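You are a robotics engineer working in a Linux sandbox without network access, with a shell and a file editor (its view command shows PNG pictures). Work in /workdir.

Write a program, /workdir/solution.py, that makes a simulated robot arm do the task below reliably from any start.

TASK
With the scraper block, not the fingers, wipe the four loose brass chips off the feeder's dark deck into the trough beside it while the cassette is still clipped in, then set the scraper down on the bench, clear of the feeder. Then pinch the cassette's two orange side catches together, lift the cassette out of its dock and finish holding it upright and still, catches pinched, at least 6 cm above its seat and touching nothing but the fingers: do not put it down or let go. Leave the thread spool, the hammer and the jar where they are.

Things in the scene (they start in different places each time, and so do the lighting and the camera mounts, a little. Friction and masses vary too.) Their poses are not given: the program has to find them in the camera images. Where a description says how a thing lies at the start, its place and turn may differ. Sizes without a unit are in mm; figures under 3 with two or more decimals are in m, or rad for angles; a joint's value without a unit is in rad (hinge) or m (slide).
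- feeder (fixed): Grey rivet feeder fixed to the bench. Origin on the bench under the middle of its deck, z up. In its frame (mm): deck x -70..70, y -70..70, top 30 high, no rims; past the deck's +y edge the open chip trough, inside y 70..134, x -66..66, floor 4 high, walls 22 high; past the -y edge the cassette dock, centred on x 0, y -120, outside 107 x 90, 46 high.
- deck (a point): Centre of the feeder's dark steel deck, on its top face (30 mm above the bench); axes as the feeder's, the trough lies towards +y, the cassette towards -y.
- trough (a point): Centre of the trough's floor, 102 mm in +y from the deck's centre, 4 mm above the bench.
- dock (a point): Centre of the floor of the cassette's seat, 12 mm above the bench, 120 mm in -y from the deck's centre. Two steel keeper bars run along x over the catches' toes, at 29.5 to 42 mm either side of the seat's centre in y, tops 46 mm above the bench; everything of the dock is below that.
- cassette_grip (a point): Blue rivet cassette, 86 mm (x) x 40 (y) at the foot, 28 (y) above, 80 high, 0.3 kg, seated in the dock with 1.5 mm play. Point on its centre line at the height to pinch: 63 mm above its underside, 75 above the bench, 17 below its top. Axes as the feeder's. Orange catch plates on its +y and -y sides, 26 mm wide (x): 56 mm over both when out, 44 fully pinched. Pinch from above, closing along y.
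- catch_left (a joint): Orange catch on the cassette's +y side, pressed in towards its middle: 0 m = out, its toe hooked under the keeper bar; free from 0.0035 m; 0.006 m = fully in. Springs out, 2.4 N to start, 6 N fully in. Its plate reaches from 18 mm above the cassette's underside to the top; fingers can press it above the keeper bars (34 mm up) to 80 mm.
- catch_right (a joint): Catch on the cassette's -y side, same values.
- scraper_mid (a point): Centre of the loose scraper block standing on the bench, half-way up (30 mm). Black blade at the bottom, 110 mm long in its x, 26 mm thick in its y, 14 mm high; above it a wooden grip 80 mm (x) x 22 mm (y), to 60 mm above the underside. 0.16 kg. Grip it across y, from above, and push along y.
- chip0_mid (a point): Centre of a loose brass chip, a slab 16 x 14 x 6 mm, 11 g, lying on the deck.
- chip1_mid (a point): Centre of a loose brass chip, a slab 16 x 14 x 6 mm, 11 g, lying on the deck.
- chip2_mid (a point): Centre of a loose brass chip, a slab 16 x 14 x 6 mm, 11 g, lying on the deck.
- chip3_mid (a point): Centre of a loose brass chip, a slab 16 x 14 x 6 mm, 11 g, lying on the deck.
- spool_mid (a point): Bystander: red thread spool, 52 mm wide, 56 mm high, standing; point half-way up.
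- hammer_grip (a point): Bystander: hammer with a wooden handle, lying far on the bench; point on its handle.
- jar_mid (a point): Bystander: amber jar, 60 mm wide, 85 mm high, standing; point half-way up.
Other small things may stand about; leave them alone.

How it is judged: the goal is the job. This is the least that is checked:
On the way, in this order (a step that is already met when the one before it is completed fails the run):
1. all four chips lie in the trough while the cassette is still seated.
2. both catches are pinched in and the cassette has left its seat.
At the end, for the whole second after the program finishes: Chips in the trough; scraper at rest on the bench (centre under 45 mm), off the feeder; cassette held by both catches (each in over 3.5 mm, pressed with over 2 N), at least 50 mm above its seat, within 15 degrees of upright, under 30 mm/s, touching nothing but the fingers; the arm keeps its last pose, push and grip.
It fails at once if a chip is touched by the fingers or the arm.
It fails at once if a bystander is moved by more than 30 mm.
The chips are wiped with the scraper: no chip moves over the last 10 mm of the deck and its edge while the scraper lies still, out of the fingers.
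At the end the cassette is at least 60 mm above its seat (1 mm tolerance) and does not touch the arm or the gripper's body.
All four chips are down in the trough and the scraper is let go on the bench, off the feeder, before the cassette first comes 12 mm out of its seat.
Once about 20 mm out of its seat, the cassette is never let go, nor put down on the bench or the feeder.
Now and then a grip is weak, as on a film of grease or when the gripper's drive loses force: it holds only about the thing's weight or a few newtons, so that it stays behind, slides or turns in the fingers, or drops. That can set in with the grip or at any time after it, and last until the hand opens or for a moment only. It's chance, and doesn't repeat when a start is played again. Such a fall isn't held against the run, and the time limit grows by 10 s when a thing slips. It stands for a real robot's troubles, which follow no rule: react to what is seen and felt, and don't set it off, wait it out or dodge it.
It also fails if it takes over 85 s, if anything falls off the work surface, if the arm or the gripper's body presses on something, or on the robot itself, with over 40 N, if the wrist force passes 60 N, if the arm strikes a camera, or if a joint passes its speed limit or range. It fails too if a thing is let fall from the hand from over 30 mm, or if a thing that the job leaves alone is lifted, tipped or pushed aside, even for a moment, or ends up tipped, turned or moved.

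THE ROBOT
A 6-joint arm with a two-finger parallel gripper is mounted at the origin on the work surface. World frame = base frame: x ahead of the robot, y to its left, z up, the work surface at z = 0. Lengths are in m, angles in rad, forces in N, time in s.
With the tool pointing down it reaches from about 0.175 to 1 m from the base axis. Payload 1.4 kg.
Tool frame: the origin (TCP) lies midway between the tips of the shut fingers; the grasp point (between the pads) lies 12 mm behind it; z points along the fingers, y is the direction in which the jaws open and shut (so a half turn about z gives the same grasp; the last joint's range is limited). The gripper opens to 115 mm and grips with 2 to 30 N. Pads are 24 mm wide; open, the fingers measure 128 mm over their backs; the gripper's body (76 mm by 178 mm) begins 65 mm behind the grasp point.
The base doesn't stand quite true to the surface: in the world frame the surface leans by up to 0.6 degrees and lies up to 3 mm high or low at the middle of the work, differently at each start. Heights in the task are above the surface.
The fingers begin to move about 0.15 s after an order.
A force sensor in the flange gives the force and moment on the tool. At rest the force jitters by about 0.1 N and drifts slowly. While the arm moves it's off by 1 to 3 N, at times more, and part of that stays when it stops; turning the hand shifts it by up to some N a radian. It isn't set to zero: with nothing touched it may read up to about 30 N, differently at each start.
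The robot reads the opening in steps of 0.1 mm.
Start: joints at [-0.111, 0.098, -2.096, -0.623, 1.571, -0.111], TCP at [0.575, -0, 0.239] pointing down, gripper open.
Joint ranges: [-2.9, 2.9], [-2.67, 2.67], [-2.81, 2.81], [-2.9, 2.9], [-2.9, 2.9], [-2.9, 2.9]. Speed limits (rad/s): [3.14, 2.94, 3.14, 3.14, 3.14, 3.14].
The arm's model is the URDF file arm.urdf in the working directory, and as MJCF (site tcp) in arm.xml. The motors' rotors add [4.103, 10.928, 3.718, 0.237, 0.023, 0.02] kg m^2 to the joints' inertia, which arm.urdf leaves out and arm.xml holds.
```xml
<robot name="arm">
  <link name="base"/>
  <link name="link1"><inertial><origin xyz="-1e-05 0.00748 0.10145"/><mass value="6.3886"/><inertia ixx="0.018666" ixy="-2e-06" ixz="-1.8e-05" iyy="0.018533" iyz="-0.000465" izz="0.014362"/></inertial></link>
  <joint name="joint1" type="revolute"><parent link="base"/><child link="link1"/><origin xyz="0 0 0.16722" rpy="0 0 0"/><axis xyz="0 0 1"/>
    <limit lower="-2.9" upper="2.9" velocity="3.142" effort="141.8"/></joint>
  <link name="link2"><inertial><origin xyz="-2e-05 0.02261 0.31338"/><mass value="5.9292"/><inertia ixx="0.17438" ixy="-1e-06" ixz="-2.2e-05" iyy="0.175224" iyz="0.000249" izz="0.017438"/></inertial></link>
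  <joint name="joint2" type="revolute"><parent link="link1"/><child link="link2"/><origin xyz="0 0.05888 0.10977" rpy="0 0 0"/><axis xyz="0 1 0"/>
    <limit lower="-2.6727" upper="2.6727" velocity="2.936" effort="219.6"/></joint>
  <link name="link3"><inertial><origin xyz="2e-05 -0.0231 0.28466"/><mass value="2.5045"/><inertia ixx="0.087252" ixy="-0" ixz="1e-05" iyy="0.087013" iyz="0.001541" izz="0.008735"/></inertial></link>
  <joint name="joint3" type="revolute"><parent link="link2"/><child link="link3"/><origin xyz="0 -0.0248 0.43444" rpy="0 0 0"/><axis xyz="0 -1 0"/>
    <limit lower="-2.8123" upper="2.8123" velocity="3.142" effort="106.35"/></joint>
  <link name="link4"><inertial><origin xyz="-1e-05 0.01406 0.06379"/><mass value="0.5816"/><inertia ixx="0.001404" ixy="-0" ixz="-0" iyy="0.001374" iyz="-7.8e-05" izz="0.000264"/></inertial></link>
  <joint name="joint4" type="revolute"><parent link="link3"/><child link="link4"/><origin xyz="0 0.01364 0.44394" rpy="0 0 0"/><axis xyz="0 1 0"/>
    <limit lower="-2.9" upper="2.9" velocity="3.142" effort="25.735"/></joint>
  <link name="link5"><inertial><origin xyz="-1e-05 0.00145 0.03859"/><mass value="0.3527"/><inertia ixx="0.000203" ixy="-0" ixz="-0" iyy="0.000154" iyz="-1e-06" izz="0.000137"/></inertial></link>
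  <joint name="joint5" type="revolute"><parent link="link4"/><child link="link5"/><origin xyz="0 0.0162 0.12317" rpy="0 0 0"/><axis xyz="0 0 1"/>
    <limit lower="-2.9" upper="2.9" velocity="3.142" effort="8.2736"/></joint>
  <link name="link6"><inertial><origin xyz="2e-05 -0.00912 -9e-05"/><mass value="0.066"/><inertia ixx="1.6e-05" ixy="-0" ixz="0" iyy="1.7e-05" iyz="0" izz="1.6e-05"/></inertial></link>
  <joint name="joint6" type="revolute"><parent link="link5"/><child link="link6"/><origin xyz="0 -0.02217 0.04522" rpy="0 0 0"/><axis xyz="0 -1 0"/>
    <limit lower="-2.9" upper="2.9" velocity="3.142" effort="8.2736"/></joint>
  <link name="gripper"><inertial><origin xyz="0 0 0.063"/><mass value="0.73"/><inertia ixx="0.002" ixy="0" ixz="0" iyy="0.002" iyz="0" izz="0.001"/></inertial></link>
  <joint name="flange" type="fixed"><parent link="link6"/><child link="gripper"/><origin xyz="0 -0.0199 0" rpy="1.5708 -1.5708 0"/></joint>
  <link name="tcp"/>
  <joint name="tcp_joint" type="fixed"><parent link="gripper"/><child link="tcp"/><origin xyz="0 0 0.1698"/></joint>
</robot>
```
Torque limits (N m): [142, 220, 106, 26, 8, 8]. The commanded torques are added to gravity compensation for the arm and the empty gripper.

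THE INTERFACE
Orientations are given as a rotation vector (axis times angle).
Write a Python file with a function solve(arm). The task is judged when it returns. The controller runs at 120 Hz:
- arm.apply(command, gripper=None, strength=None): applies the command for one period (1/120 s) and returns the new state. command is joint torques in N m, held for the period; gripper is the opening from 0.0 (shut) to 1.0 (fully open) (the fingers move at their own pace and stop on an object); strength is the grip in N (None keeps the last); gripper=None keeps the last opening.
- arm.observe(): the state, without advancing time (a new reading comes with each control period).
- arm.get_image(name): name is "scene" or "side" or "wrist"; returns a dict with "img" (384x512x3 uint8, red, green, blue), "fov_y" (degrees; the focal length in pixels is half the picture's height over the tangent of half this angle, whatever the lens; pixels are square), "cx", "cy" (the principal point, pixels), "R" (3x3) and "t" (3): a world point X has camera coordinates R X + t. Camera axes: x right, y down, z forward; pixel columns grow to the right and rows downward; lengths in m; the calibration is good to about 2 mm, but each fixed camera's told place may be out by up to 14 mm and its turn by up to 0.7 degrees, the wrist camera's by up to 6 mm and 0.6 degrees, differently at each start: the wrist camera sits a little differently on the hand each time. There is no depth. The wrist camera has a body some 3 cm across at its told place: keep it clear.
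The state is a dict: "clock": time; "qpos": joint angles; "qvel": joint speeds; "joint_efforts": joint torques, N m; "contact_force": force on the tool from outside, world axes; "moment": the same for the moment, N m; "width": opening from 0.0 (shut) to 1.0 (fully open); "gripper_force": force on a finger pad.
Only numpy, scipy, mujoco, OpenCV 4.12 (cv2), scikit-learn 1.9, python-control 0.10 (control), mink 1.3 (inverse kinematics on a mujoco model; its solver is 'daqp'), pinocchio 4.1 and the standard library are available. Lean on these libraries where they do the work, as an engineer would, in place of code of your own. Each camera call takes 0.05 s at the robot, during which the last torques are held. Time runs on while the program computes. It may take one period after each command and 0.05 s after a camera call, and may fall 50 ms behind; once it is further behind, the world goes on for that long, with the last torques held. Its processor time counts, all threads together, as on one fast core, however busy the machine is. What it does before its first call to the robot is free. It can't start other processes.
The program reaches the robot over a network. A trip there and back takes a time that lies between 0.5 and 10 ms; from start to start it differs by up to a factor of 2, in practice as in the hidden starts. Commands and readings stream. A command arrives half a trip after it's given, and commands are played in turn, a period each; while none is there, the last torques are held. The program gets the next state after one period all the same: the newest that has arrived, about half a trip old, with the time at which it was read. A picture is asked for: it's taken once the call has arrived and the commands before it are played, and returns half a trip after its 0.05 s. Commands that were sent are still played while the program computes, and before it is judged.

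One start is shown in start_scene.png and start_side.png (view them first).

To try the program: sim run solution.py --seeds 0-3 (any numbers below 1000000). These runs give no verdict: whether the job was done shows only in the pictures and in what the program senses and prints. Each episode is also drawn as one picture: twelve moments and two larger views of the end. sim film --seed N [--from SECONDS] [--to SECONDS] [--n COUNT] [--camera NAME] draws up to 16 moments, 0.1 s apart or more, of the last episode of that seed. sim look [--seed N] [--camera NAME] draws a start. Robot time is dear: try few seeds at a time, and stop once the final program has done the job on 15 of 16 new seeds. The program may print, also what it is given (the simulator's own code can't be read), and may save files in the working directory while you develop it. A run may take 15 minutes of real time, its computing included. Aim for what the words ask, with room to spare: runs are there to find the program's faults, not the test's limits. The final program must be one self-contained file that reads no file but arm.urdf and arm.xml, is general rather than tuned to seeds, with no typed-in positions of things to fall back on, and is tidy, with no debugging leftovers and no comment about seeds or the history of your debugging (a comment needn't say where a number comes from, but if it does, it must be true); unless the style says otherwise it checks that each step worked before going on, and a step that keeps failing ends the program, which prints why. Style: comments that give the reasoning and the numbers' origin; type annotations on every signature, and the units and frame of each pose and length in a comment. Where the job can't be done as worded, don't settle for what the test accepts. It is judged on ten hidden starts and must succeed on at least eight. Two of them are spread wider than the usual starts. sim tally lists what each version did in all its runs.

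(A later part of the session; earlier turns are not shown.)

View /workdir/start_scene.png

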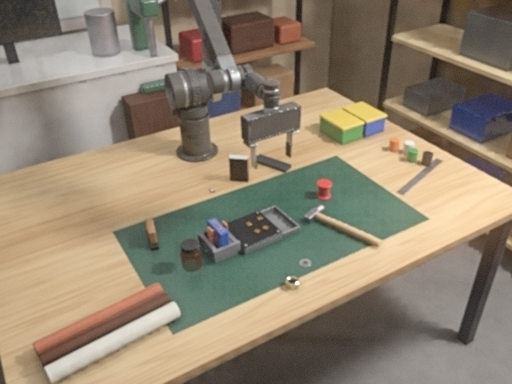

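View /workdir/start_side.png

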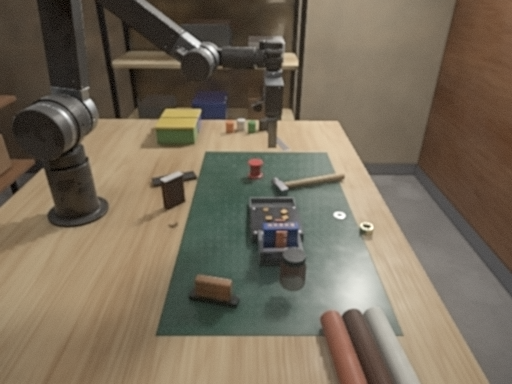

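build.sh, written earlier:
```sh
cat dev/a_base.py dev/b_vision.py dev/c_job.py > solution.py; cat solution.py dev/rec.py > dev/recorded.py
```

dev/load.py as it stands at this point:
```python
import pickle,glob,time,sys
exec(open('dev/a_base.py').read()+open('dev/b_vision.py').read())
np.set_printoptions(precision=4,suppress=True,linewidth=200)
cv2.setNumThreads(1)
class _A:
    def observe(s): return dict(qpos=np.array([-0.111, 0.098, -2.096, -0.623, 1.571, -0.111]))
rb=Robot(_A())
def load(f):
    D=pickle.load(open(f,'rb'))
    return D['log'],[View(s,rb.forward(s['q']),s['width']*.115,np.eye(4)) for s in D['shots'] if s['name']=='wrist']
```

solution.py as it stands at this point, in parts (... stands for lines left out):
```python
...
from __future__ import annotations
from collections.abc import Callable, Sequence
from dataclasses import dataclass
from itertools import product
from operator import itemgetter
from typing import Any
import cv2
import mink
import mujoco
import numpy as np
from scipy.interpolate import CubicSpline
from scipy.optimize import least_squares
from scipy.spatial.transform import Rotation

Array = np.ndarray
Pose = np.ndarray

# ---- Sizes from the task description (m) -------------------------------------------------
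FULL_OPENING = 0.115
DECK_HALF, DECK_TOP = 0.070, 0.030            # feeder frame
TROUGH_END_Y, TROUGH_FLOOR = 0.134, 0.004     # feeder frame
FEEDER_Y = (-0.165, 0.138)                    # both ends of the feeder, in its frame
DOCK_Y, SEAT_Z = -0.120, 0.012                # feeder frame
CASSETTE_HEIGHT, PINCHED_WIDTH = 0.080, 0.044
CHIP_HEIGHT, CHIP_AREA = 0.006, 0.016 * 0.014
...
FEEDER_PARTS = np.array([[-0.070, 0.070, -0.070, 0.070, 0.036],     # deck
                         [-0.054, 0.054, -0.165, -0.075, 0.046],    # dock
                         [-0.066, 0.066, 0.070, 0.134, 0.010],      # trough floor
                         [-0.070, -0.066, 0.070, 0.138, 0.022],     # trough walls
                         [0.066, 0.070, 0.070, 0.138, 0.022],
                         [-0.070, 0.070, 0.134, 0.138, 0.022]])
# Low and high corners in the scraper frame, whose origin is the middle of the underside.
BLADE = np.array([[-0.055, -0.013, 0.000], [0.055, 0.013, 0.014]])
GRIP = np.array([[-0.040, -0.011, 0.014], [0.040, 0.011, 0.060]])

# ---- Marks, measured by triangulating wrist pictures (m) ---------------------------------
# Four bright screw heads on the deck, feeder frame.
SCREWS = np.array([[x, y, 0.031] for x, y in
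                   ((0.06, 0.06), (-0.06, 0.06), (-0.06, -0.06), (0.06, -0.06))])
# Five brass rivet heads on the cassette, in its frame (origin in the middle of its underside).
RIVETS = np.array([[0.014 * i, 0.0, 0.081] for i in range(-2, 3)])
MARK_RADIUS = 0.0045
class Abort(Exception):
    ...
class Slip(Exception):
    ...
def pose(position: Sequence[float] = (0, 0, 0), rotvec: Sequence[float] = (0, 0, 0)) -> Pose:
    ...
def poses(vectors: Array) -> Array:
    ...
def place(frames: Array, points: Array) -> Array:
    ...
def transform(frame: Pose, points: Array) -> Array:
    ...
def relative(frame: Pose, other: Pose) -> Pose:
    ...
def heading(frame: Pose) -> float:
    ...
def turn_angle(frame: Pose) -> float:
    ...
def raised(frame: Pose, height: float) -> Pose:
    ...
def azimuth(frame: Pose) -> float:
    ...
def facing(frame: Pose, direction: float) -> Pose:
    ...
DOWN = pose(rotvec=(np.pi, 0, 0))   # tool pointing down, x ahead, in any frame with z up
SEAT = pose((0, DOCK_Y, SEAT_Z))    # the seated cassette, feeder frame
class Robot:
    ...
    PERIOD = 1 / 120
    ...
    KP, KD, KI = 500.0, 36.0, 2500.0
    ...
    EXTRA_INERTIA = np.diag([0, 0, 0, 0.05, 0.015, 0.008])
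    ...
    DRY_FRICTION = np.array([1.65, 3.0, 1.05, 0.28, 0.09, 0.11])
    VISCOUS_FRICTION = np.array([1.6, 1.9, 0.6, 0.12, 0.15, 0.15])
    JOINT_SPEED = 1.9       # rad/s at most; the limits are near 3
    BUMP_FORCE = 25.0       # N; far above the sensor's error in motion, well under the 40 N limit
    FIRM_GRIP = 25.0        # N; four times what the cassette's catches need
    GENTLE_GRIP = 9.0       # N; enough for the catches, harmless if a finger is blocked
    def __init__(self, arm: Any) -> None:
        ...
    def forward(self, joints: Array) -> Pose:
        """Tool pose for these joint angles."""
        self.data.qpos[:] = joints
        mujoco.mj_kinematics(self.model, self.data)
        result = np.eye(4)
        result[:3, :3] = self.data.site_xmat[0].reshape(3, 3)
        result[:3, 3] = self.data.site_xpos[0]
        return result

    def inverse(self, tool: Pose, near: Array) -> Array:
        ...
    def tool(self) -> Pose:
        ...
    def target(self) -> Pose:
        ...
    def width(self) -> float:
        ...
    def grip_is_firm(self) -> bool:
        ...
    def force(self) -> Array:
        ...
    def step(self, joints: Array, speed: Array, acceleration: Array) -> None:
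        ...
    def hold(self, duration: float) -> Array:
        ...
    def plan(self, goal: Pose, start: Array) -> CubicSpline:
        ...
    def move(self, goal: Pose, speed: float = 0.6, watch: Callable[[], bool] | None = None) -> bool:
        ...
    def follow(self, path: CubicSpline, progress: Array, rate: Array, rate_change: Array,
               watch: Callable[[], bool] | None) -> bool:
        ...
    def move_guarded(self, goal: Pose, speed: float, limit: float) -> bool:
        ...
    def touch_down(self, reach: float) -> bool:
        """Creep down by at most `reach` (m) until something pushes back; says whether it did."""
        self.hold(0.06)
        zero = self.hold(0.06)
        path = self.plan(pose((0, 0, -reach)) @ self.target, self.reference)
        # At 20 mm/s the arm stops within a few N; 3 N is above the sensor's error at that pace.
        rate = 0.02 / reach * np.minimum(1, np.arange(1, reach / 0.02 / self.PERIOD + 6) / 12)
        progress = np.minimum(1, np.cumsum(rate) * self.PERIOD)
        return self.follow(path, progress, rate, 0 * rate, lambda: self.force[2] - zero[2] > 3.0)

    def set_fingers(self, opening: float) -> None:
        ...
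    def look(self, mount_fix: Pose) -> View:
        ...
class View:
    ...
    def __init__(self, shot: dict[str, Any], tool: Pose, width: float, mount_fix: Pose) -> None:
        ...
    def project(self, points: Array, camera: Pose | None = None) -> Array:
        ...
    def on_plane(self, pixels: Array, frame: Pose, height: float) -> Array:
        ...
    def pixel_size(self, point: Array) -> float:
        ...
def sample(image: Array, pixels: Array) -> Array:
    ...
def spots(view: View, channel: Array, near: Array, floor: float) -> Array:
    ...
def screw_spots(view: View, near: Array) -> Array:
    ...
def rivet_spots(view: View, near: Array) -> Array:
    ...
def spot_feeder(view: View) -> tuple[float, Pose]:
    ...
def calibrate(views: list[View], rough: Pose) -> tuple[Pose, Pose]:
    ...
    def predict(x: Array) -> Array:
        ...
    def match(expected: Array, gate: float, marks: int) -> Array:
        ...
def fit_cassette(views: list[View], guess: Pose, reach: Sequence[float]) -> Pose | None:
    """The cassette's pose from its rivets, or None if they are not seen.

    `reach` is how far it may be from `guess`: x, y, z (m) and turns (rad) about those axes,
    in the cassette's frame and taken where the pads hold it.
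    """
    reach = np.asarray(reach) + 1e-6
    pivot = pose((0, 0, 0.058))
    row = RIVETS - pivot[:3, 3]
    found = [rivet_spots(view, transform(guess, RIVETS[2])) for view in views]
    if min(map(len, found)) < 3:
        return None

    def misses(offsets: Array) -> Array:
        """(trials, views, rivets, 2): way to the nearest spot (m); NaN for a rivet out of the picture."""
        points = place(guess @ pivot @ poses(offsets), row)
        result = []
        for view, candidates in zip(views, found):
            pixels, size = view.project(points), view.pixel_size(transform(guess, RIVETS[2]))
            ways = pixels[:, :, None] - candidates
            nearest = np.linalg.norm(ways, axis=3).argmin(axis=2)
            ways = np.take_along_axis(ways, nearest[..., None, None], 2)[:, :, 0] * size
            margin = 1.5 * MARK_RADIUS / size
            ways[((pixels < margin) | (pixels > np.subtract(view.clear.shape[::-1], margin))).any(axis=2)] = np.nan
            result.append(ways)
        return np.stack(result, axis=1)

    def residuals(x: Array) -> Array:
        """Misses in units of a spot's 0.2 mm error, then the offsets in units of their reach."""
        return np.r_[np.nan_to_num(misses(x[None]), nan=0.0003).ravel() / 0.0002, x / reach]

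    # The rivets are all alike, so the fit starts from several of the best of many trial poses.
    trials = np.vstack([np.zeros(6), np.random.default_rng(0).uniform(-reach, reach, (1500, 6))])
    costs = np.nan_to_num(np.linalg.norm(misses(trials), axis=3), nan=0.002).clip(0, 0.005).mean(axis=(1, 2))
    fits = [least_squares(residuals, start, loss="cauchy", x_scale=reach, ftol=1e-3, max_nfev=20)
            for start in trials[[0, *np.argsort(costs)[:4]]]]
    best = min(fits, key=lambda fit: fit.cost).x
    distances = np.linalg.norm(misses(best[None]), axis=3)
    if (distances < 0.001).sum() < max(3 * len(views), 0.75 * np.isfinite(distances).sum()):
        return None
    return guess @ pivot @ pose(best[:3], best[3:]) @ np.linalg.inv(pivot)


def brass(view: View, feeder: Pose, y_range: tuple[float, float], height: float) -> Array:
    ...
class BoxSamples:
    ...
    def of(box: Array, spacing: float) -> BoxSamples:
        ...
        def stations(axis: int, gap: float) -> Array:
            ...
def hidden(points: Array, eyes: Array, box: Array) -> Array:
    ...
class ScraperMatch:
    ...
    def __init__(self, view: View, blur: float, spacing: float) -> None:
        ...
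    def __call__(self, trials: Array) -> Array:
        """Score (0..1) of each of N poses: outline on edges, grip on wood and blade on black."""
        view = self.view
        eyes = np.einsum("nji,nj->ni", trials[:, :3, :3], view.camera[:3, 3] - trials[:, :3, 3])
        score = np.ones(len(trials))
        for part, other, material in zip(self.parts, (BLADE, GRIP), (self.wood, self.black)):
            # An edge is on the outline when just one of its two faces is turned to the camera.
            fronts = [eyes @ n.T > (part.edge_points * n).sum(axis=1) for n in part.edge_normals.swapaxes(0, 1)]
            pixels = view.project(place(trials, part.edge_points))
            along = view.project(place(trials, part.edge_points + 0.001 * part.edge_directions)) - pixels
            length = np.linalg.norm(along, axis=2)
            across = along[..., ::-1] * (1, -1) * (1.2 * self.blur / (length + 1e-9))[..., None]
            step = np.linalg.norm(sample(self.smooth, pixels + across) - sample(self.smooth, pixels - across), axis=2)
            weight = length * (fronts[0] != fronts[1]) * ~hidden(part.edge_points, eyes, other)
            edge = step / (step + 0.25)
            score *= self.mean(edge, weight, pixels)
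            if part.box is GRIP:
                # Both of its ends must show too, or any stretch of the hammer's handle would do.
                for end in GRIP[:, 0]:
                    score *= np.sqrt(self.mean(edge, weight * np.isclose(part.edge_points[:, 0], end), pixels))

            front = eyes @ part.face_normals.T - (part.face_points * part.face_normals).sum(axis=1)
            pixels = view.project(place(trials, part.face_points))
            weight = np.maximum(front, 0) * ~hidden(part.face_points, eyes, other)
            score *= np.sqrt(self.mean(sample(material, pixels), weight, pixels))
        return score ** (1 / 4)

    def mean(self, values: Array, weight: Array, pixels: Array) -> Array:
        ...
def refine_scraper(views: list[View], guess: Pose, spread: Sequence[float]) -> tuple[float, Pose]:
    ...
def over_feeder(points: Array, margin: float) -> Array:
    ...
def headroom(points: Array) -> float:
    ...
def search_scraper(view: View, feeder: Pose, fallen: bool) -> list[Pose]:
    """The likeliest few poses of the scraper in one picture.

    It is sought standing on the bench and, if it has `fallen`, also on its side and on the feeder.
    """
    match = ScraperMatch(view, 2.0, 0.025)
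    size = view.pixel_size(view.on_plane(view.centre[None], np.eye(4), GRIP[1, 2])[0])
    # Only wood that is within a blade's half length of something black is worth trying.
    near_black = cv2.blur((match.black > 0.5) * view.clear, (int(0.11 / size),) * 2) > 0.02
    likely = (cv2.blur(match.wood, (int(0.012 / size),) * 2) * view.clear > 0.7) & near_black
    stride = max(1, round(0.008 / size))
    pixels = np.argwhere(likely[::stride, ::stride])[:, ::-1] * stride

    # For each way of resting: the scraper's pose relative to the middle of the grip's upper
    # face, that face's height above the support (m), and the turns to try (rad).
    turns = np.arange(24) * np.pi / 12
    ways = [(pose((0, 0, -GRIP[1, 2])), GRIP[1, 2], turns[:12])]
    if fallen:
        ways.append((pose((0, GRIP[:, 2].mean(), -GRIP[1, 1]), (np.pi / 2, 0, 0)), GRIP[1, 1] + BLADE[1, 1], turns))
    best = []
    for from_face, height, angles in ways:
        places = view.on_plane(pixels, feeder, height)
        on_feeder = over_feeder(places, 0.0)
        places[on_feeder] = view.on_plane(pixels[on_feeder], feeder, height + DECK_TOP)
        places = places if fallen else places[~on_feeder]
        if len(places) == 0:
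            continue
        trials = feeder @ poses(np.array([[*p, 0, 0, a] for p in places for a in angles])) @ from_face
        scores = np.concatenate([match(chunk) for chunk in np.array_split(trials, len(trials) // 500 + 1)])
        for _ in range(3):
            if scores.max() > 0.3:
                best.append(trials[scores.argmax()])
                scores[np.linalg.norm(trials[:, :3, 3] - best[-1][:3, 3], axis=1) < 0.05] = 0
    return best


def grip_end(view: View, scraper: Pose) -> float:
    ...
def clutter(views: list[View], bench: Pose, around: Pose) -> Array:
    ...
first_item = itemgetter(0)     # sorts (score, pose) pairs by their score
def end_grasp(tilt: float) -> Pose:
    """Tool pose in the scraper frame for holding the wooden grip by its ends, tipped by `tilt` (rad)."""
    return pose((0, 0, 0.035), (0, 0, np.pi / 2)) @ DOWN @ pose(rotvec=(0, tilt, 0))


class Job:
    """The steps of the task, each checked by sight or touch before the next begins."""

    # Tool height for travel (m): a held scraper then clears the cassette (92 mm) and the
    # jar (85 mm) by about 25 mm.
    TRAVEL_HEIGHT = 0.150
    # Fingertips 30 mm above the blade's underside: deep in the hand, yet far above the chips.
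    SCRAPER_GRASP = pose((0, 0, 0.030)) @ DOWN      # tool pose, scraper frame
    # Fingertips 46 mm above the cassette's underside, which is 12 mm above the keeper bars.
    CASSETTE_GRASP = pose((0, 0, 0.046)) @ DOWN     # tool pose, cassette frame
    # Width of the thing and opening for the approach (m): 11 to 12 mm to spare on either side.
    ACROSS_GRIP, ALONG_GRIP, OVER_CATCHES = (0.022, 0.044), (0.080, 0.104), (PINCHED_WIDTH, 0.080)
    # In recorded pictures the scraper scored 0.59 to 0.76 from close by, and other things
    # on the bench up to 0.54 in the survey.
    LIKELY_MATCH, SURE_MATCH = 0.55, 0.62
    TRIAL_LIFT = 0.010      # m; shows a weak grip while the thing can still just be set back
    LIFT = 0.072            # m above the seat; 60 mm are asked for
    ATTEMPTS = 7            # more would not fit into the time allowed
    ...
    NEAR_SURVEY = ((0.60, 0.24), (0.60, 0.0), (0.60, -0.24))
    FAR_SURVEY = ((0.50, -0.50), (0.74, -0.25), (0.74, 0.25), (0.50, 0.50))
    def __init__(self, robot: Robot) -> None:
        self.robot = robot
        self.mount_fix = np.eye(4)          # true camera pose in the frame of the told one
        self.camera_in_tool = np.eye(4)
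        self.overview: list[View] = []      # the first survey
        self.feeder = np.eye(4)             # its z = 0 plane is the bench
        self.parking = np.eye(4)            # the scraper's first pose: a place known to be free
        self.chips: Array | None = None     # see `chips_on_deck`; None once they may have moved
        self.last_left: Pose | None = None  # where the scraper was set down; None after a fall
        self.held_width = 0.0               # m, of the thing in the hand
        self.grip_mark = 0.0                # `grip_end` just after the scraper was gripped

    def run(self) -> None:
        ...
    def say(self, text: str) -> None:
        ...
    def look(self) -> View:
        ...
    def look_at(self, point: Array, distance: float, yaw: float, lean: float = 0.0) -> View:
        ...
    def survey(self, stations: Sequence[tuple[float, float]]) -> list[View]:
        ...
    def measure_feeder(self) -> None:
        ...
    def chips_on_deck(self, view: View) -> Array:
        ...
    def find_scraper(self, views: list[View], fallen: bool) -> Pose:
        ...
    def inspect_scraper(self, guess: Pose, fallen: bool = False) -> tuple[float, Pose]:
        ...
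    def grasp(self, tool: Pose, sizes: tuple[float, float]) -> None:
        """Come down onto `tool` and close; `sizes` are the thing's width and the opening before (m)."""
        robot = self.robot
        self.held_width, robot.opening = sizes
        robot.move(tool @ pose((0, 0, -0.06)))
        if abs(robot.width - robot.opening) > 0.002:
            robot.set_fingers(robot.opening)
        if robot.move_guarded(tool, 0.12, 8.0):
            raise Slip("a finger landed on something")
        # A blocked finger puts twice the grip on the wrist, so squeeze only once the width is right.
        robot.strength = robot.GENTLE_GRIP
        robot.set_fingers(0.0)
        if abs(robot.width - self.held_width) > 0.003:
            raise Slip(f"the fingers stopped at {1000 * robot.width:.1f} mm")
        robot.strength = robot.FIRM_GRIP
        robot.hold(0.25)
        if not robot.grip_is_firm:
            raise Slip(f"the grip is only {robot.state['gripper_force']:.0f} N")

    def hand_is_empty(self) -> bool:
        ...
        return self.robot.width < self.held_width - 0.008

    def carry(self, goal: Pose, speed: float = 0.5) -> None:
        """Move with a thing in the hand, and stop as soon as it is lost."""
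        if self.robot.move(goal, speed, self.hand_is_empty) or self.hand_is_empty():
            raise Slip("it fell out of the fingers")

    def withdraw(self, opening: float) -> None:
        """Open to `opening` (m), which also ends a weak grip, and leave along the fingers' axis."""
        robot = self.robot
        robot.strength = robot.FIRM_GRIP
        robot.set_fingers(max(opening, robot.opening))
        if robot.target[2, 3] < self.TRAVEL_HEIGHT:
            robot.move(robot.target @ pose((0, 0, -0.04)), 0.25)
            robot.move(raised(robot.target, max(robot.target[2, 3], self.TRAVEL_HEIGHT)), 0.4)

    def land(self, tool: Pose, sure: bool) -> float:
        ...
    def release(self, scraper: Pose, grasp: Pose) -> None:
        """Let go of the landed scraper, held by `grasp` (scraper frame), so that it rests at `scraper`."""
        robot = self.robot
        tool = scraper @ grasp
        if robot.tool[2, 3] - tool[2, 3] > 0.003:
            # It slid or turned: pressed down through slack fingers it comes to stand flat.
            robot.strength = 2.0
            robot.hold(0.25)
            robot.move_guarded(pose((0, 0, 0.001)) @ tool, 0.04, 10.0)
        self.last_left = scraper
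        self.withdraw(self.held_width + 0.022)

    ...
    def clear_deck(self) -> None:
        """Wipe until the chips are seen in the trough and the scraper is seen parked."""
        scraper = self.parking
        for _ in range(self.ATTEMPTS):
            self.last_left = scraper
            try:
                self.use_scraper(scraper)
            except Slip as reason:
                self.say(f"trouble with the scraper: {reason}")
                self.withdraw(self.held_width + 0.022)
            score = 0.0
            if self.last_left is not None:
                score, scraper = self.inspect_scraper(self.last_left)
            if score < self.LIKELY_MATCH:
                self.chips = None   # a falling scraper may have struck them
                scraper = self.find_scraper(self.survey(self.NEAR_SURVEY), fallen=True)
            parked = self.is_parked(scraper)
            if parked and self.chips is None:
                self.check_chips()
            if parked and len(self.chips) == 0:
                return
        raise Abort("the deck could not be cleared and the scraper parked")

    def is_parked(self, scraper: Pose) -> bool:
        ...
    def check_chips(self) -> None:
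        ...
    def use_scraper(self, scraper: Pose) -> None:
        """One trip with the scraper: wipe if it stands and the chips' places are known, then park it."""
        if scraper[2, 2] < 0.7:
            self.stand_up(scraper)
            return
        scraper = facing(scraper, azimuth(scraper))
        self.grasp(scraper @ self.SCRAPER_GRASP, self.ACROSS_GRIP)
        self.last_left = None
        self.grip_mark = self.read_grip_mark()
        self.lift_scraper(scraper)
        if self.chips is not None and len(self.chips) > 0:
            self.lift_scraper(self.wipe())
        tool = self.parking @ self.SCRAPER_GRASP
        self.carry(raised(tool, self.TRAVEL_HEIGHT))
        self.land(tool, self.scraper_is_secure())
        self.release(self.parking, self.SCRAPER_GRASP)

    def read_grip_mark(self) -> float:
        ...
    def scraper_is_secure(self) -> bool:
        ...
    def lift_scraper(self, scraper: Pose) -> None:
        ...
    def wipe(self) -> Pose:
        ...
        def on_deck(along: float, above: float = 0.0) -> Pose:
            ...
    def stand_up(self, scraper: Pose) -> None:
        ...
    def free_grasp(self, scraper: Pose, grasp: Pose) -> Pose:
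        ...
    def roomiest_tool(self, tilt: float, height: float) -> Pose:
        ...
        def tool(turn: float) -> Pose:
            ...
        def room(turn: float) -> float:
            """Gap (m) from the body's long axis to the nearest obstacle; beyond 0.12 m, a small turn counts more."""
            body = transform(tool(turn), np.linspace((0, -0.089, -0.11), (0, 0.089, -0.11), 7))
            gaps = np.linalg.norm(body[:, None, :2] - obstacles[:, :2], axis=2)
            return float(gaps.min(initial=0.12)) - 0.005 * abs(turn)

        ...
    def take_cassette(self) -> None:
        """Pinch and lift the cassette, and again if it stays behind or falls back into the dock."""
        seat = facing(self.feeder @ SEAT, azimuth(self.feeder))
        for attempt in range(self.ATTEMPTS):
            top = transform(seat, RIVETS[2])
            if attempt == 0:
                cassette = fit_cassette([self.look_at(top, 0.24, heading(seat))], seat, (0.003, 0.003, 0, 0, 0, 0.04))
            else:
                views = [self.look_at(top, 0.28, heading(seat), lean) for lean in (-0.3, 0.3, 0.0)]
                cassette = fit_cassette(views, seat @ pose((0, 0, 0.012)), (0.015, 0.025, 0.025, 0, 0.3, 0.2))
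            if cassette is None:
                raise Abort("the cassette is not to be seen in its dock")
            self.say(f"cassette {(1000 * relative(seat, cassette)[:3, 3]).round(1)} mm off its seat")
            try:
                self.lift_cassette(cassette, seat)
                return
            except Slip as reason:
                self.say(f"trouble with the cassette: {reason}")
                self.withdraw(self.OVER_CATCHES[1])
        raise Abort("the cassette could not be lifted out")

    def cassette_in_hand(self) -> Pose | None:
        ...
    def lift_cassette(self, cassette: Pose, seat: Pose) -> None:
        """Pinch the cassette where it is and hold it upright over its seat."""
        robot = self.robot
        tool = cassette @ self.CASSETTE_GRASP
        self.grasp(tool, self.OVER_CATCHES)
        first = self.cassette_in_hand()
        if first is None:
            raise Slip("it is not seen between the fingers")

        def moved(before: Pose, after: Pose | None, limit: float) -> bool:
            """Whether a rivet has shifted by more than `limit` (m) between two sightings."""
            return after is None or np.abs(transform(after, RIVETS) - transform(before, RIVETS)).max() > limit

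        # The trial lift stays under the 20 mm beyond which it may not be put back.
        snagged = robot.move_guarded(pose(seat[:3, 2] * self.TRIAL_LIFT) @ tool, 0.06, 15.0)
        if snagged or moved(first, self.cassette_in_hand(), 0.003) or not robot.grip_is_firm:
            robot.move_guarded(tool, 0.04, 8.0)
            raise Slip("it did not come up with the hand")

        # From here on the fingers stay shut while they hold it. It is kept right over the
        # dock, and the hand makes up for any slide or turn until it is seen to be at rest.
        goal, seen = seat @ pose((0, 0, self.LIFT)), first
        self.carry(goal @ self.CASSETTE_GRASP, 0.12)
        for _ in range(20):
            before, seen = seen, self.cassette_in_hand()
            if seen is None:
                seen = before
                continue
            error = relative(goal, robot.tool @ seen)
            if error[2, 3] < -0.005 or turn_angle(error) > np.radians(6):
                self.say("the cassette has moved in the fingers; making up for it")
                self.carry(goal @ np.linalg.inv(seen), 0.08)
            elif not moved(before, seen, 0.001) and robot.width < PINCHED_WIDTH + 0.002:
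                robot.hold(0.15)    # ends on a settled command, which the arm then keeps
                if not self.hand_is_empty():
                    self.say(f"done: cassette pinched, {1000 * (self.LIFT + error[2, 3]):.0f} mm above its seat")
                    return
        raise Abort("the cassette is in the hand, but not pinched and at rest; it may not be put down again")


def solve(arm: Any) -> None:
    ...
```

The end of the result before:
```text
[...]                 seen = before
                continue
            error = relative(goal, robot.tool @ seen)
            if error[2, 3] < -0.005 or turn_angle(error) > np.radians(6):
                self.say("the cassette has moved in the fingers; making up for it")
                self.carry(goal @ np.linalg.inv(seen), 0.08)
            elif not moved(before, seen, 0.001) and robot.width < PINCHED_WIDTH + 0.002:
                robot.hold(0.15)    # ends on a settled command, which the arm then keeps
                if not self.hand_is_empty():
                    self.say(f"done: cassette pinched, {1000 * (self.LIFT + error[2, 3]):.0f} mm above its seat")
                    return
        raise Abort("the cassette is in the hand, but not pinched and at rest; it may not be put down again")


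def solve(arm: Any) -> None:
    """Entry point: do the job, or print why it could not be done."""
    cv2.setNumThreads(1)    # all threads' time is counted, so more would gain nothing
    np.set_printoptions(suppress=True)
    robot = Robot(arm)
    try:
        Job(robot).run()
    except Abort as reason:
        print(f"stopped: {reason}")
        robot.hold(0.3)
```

```bash
cd /workdir; python - <<'E'
def rep(s,a,b):
    assert s.count(a)==1,(s.count(a),a); return s.replace(a,b)
a=open('dev/a_base.py').read()
a=rep(a,"# ---- Sizes from the task description (m) -------------------------------------------------","# ---- Sizes from the task description (m); the trough's walls are taken as 4 mm thick -----")
a=rep(a,"# ---- Marks, measured by triangulating wrist pictures (m) ---------------------------------","# ---- Marks, measured in wrist pictures (m) -----------------------------------------------")
a=rep(a,"At 20 mm/s the arm stops within a few N; 3 N is above the sensor's error at that pace.","At 20 mm/s the touch is light, and 3 N is above the sensor's error at that pace.")
a=rep(a,'"""Tool pose for these joint angles."""','"""Tool (TCP) pose for these joint angles (rad)."""')
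open('dev/a_base.py','w').write(a)
b=open('dev/b_vision.py').read()
b=rep(b,'''            step = np.linalg.norm(sample(self.smooth, pixels + across) - sample(self.smooth, pixels - across), axis=2)
''','''            one_side, other_side = sample(self.smooth, pixels + across), sample(self.smooth, pixels - across)
            step = np.linalg.norm(one_side - other_side, axis=2)
''')
b=rep(b,"            edge = step / (step + 0.25)\n","            edge = step / (step + 0.25)     # saturates, so that one harsh edge cannot outweigh the rest\n")
b=rep(b,'''        ways.append((pose((0, GRIP[:, 2].mean(), -GRIP[1, 1]), (np.pi / 2, 0, 0)), GRIP[1, 1] + BLADE[1, 1], turns))
''','''        on_side = pose((0, GRIP[:, 2].mean(), -GRIP[1, 1]), (np.pi / 2, 0, 0))
        ways.append((on_side, GRIP[1, 1] + BLADE[1, 1], turns))
''')
b=rep(b,"    pivot = pose((0, 0, 0.058))\n","    pivot = pose((0, 0, 0.058))     # between the pads, cassette frame\n")
open('dev/b_vision.py','w').write(b)
c=open('dev/c_job.py').read()
c=rep(c,"ATTEMPTS = 7            # more would not fit into the time allowed","ATTEMPTS = 7            # trips with the scraper, and tries at the cassette, before giving up")
c=rep(c,"up to 0.54 in the survey","up to 0.54 in the first survey")
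c=rep(c,"        self.grip_mark = 0.0 ","        self.free_opening = FULL_OPENING    # m, at which the fingers are clear of that thing\n        self.grip_mark = 0.0 ")
c=rep(c,"        self.held_width, robot.opening = sizes\n","        self.held_width, self.free_opening = sizes\n        robot.opening = self.free_opening\n")
c=rep(c,'''withdraw(self, opening: float) -> None:
        """Open to `opening` (m), which also ends a weak grip, and leave along the fingers' axis."""''','''withdraw(self) -> None:
        """Open the fingers and leave along their axis, up to travel height."""''')
c=rep(c,"max(opening, robot.opening)","max(self.free_opening, robot.opening)")
c=c.replace("self.withdraw(self.held_width + 0.022)","self.withdraw()").replace("self.withdraw(self.OVER_CATCHES[1])","self.withdraw()")
c=rep(c,'''        # The trial lift stays under the 20 mm beyond which it may not be put back.
        snagged = robot.move_guarded(pose(seat[:3, 2] * self.TRIAL_LIFT) @ tool, 0.06, 15.0)
''','''        # The trial lift stays under the 20 mm beyond which it may not be put back. That leaves
        # little after a fall, when its toes rest on the keeper bars and it is some 15 mm up.
        trial = np.clip(0.018 - relative(seat, cassette)[2, 3], 0.0, self.TRIAL_LIFT)
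        snagged = robot.move_guarded(pose(seat[:3, 2] * trial) @ tool, 0.06, 15.0)
''')
c=rep(c,'''            top = transform(seat, RIVETS[2])
            if attempt == 0:
                cassette = fit_cassette([self.look_at(top, 0.24, heading(seat))], seat, (0.003, 0.003, 0, 0, 0, 0.04))
            else:
''','''            if attempt == 0:
                # Seated, it can only be off by its play, which one picture shows.
                views = [self.look_at(top, 0.24, heading(seat))]
                cassette = fit_cassette(views, seat, (0.003, 0.003, 0, 0, 0, 0.04))
            else:
                # After a fall its height and tilt are unknown too, which takes pictures from the sides.
''')
c=rep(c,'''        for attempt in range(self.ATTEMPTS):''','''        top = transform(seat, RIVETS[2])
        for attempt in range(self.ATTEMPTS):''')
c=rep(c,"beyond 0.12 m, a small turn counts more.","0.12 m is ample, then less turn wins.")
c=rep(c,"        self.camera_in_tool = np.eye(4)\n","        self.camera_in_tool = np.eye(4)     # camera pose, tool frame\n")
c=rep(c,"        if scraper[2, 2] < 0.7:\n","        if scraper[2, 2] < 0.7:     # more than 45 degrees off upright\n")
open('dev/c_job.py','w').write(c)
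E
sh dev/build.sh; python -m pyflakes solution.py 2>&1 | head; awk 'length>116' solution.py; sim run solution.py --seeds 100-107
```

```text
solution.py:1022:9: local variable 'robot' is assigned to but never used
seed 100: ran (31.59 s, 1.08 s of it while the program computed)
  peaks (forces smoothed over 0.04 s; joint_speed as a share of its limit): {'wrist_N': 6.54, 'joint_speed': 0.54}
  printed:
    feeder: 48 marks agree; camera mount corrected by [ 0.  -2.6 -0.8] mm
      6.2 s  feeder at [ 0.655  -0.0579 -0.0005] m, yaw -0.274 rad, with 1145 mm^2 of brass on its deck
      8.6 s  scraper at [ 0.5456 -0.4405  0.0007] m, yaw -0.00 rad, match 0.65
     23.4 s  scraper at [ 0.5457 -0.4406  0.0007] m, yaw -0.01 rad, match 0.65
     25.2 s  brass on the deck: 0 mm^2, in the trough: 961 mm^2
     26.1 s  cassette [ 0.1 -0.2 -0. ] mm off its seat
     30.3 s  done: cassette pinched, 71 mm above its seat
seed 101: ran (30.86 s, 1.14 s of it while the program computed)
  peaks (forces smoothed over 0.04 s; joint_speed as a share of its limit): {'wrist_N': 6.95, 'joint_speed': 0.52}
  printed:
    feeder: 49 marks agree; camera mount corrected by [-0.4 -1.7  0.7] mm
      6.0 s  feeder at [ 0.4777  0.0605 -0.0021] m, yaw 0.055 rad, with 1184 mm^2 of brass on its deck
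      8.5 s  scraper at [ 0.5339  0.42   -0.0027] m, yaw -0.04 rad, match 0.70
     23.2 s  scraper at [ 0.5347  0.4207 -0.0027] m, yaw -0.04 rad, match 0.73
     24.4 s  brass on the deck: 0 mm^2, in the trough: 1076 mm^2
     25.4 s  cassette [ 0.1 -0.3 -0. ] mm off its seat
     29.6 s  done: cassette pinched, 72 mm above its seat
seed 102: ran (32.96 s, 0.94 s of it while the program computed)
  peaks (forces smoothed over 0.04 s; joint_speed as a share of its limit): {'wrist_N': 6.0, 'joint_speed': 0.56}
  printed:
    feeder: 49 marks agree; camera mount corrected by [ 1.1  3.9 -4.4] mm
      6.1 s  feeder at [ 0.5062  0.1322 -0.0009] m, yaw -0.122 rad, with 1150 mm^2 of brass on its deck
      8.7 s  scraper at [ 0.4104 -0.3785 -0.0038] m, yaw -0.42 rad, match 0.70
     24.5 s  scraper at [ 0.4108 -0.3786 -0.0038] m, yaw -0.42 rad, match 0.70
     26.6 s  brass on the deck: 0 mm^2, in the trough: 700 mm^2
     27.6 s  cassette [ 0.3 -0.2  0. ] mm off its seat
     31.7 s  done: cassette pinched, 71 mm above its seat
seed 103: ran (32.28 s, 1.01 s of it while the program computed)
  peaks (forces smoothed over 0.04 s; joint_speed as a share of its limit): {'wrist_N': 5.78, 'joint_speed': 0.59}
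  printed:
    feeder: 49 marks agree; camera mount corrected by [-3.  -1.5 -1.1] mm
      6.0 s  feeder at [ 0.5457  0.0239 -0.0022] m, yaw 0.217 rad, with 1156 mm^2 of brass on its deck
      8.8 s  scraper at [ 0.5385  0.3483 -0.0019] m, yaw -0.74 rad, match 0.66
     23.9 s  scraper at [ 0.5392  0.3487 -0.0019] m, yaw -0.74 rad, match 0.69
     25.6 s  brass on the deck: 0 mm^2, in the trough: 777 mm^2
     26.6 s  cassette [-0.1 -0.3 -0. ] mm off its seat
     31.0 s  done: cassette pinched, 71 mm above its seat
seed 104: ran (29.07 s, 1.13 s of it while the program computed)
  peaks (forces smoothed over 0.04 s; joint_speed as a share of its limit): {'wrist_N': 7.31, 'joint_speed': 0.56}
  printed:
    feeder: 50 marks agree; camera mount corrected by [ 1.8 -2.5  0.1] mm
      6.1 s  feeder at [0.5031 0.0129 0.0004] m, yaw -0.224 rad, with 1142 mm^2 of brass on its deck
      7.9 s  scraper at [0.521  0.2466 0.0016] m, yaw -0.16 rad, match 0.73
     21.6 s  scraper at [0.5217 0.247  0.0016] m, yaw -0.16 rad, match 0.73
     22.5 s  brass on the deck: 0 mm^2, in the trough: 689 mm^2
     23.5 s  cassette [ 0.1 -0.4  0. ] mm off its seat
     27.8 s  done: cassette pinched, 71 mm above its seat
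seed 105: ran (30.74 s, 1.0 s of it while the program computed)
  peaks (forces smoothed over 0.04 s; joint_speed as a share of its limit): {'wrist_N': 7.87, 'joint_speed': 0.54}
  printed:
    feeder: 48 marks agree; camera mount corrected by [-5.3  1.3  0.8] mm
      5.9 s  feeder at [0.4421 0.0143 0.0037] m, yaw 0.004 rad, with 1109 mm^2 of brass on its deck
      8.5 s  scraper at [0.4409 0.3791 0.0037] m, yaw -0.16 rad, match 0.75
     23.1 s  scraper at [0.4414 0.3799 0.0037] m, yaw -0.17 rad, match 0.75
     24.3 s  brass on the deck: 0 mm^2, in the trough: 854 mm^2
     25.2 s  cassette [ 0.1 -0.3  0. ] mm off its seat
     29.4 s  done: cassette pinched, 72 mm above its seat
seed 106: ran (35.03 s, 1.2 s of it while the program computed)
  peaks (forces smoothed over 0.04 s; joint_speed as a share of its limit): {'wrist_N': 6.4, 'joint_speed': 0.58}
  printed:
    feeder: 54 marks agree; camera mount corrected by [-2.3  0.3  1.9] mm
      6.1 s  feeder at [0.5977 0.058  0.0006] m, yaw -0.021 rad, with 1077 mm^2 of brass on its deck
      8.5 s  scraper at [ 0.4867 -0.3579 -0.0023] m, yaw 0.01 rad, match 0.61
      9.0 s  scraper at [ 0.4867 -0.3584 -0.0023] m, yaw -0.01 rad, match 0.61
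     10.9 s  scraper at [ 0.7383 -0.469  -0.0015] m, yaw -0.89 rad, match 0.37
     26.7 s  scraper at [ 0.4872 -0.3586 -0.0023] m, yaw 0.02 rad, match 0.62
     28.6 s  brass on the deck: 0 mm^2, in the trough: 750 mm^2
     29.6 s  cassette [-0.2 -0.3  0. ] mm off its seat
     33.7 s  done: cassette pinched, 71 mm above its seat
seed 107: ran (31.32 s, 1.04 s of it while the program computed)
  peaks (forces smoothed over 0.04 s; joint_speed as a share of its limit): {'wrist_N': 7.18, 'joint_speed': 0.43}
  printed:
    feeder: 49 marks agree; camera mount corrected by [-2.5  0.5 -2.2] mm
      6.0 s  feeder at [ 0.4642  0.064  -0.    ] m, yaw 0.140 rad, with 1178 mm^2 of brass on its deck
      8.3 s  scraper at [ 0.5404 -0.3294  0.0013] m, yaw -0.28 rad, match 0.66
     23.1 s  scraper at [ 0.5409 -0.3292  0.0013] m, yaw -0.28 rad, match 0.66
     24.9 s  brass on the deck: 0 mm^2, in the trough: 779 mm^2
     25.8 s  cassette [ 0.3 -0.3 -0. ] mm off its seat
     30.0 s  done: cassette pinched, 71 mm above its seat
seed 100 drawn, picture: /workdir/pics/film_33_100.png
seed 101 drawn, picture: /workdir/pics/film_33_101.png
seed 102 drawn, picture: /workdir/pics/film_33_102.png
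seed 103 drawn, picture: /workdir/pics/film_33_103.png
seed 104 drawn, picture: /workdir/pics/film_33_104.png
seed 105 drawn, picture: /workdir/pics/film_33_105.png
seed 106 drawn, picture: /workdir/pics/film_33_106.png
seed 107 drawn, picture: /workdir/pics/film_33_107.png
8 run
```

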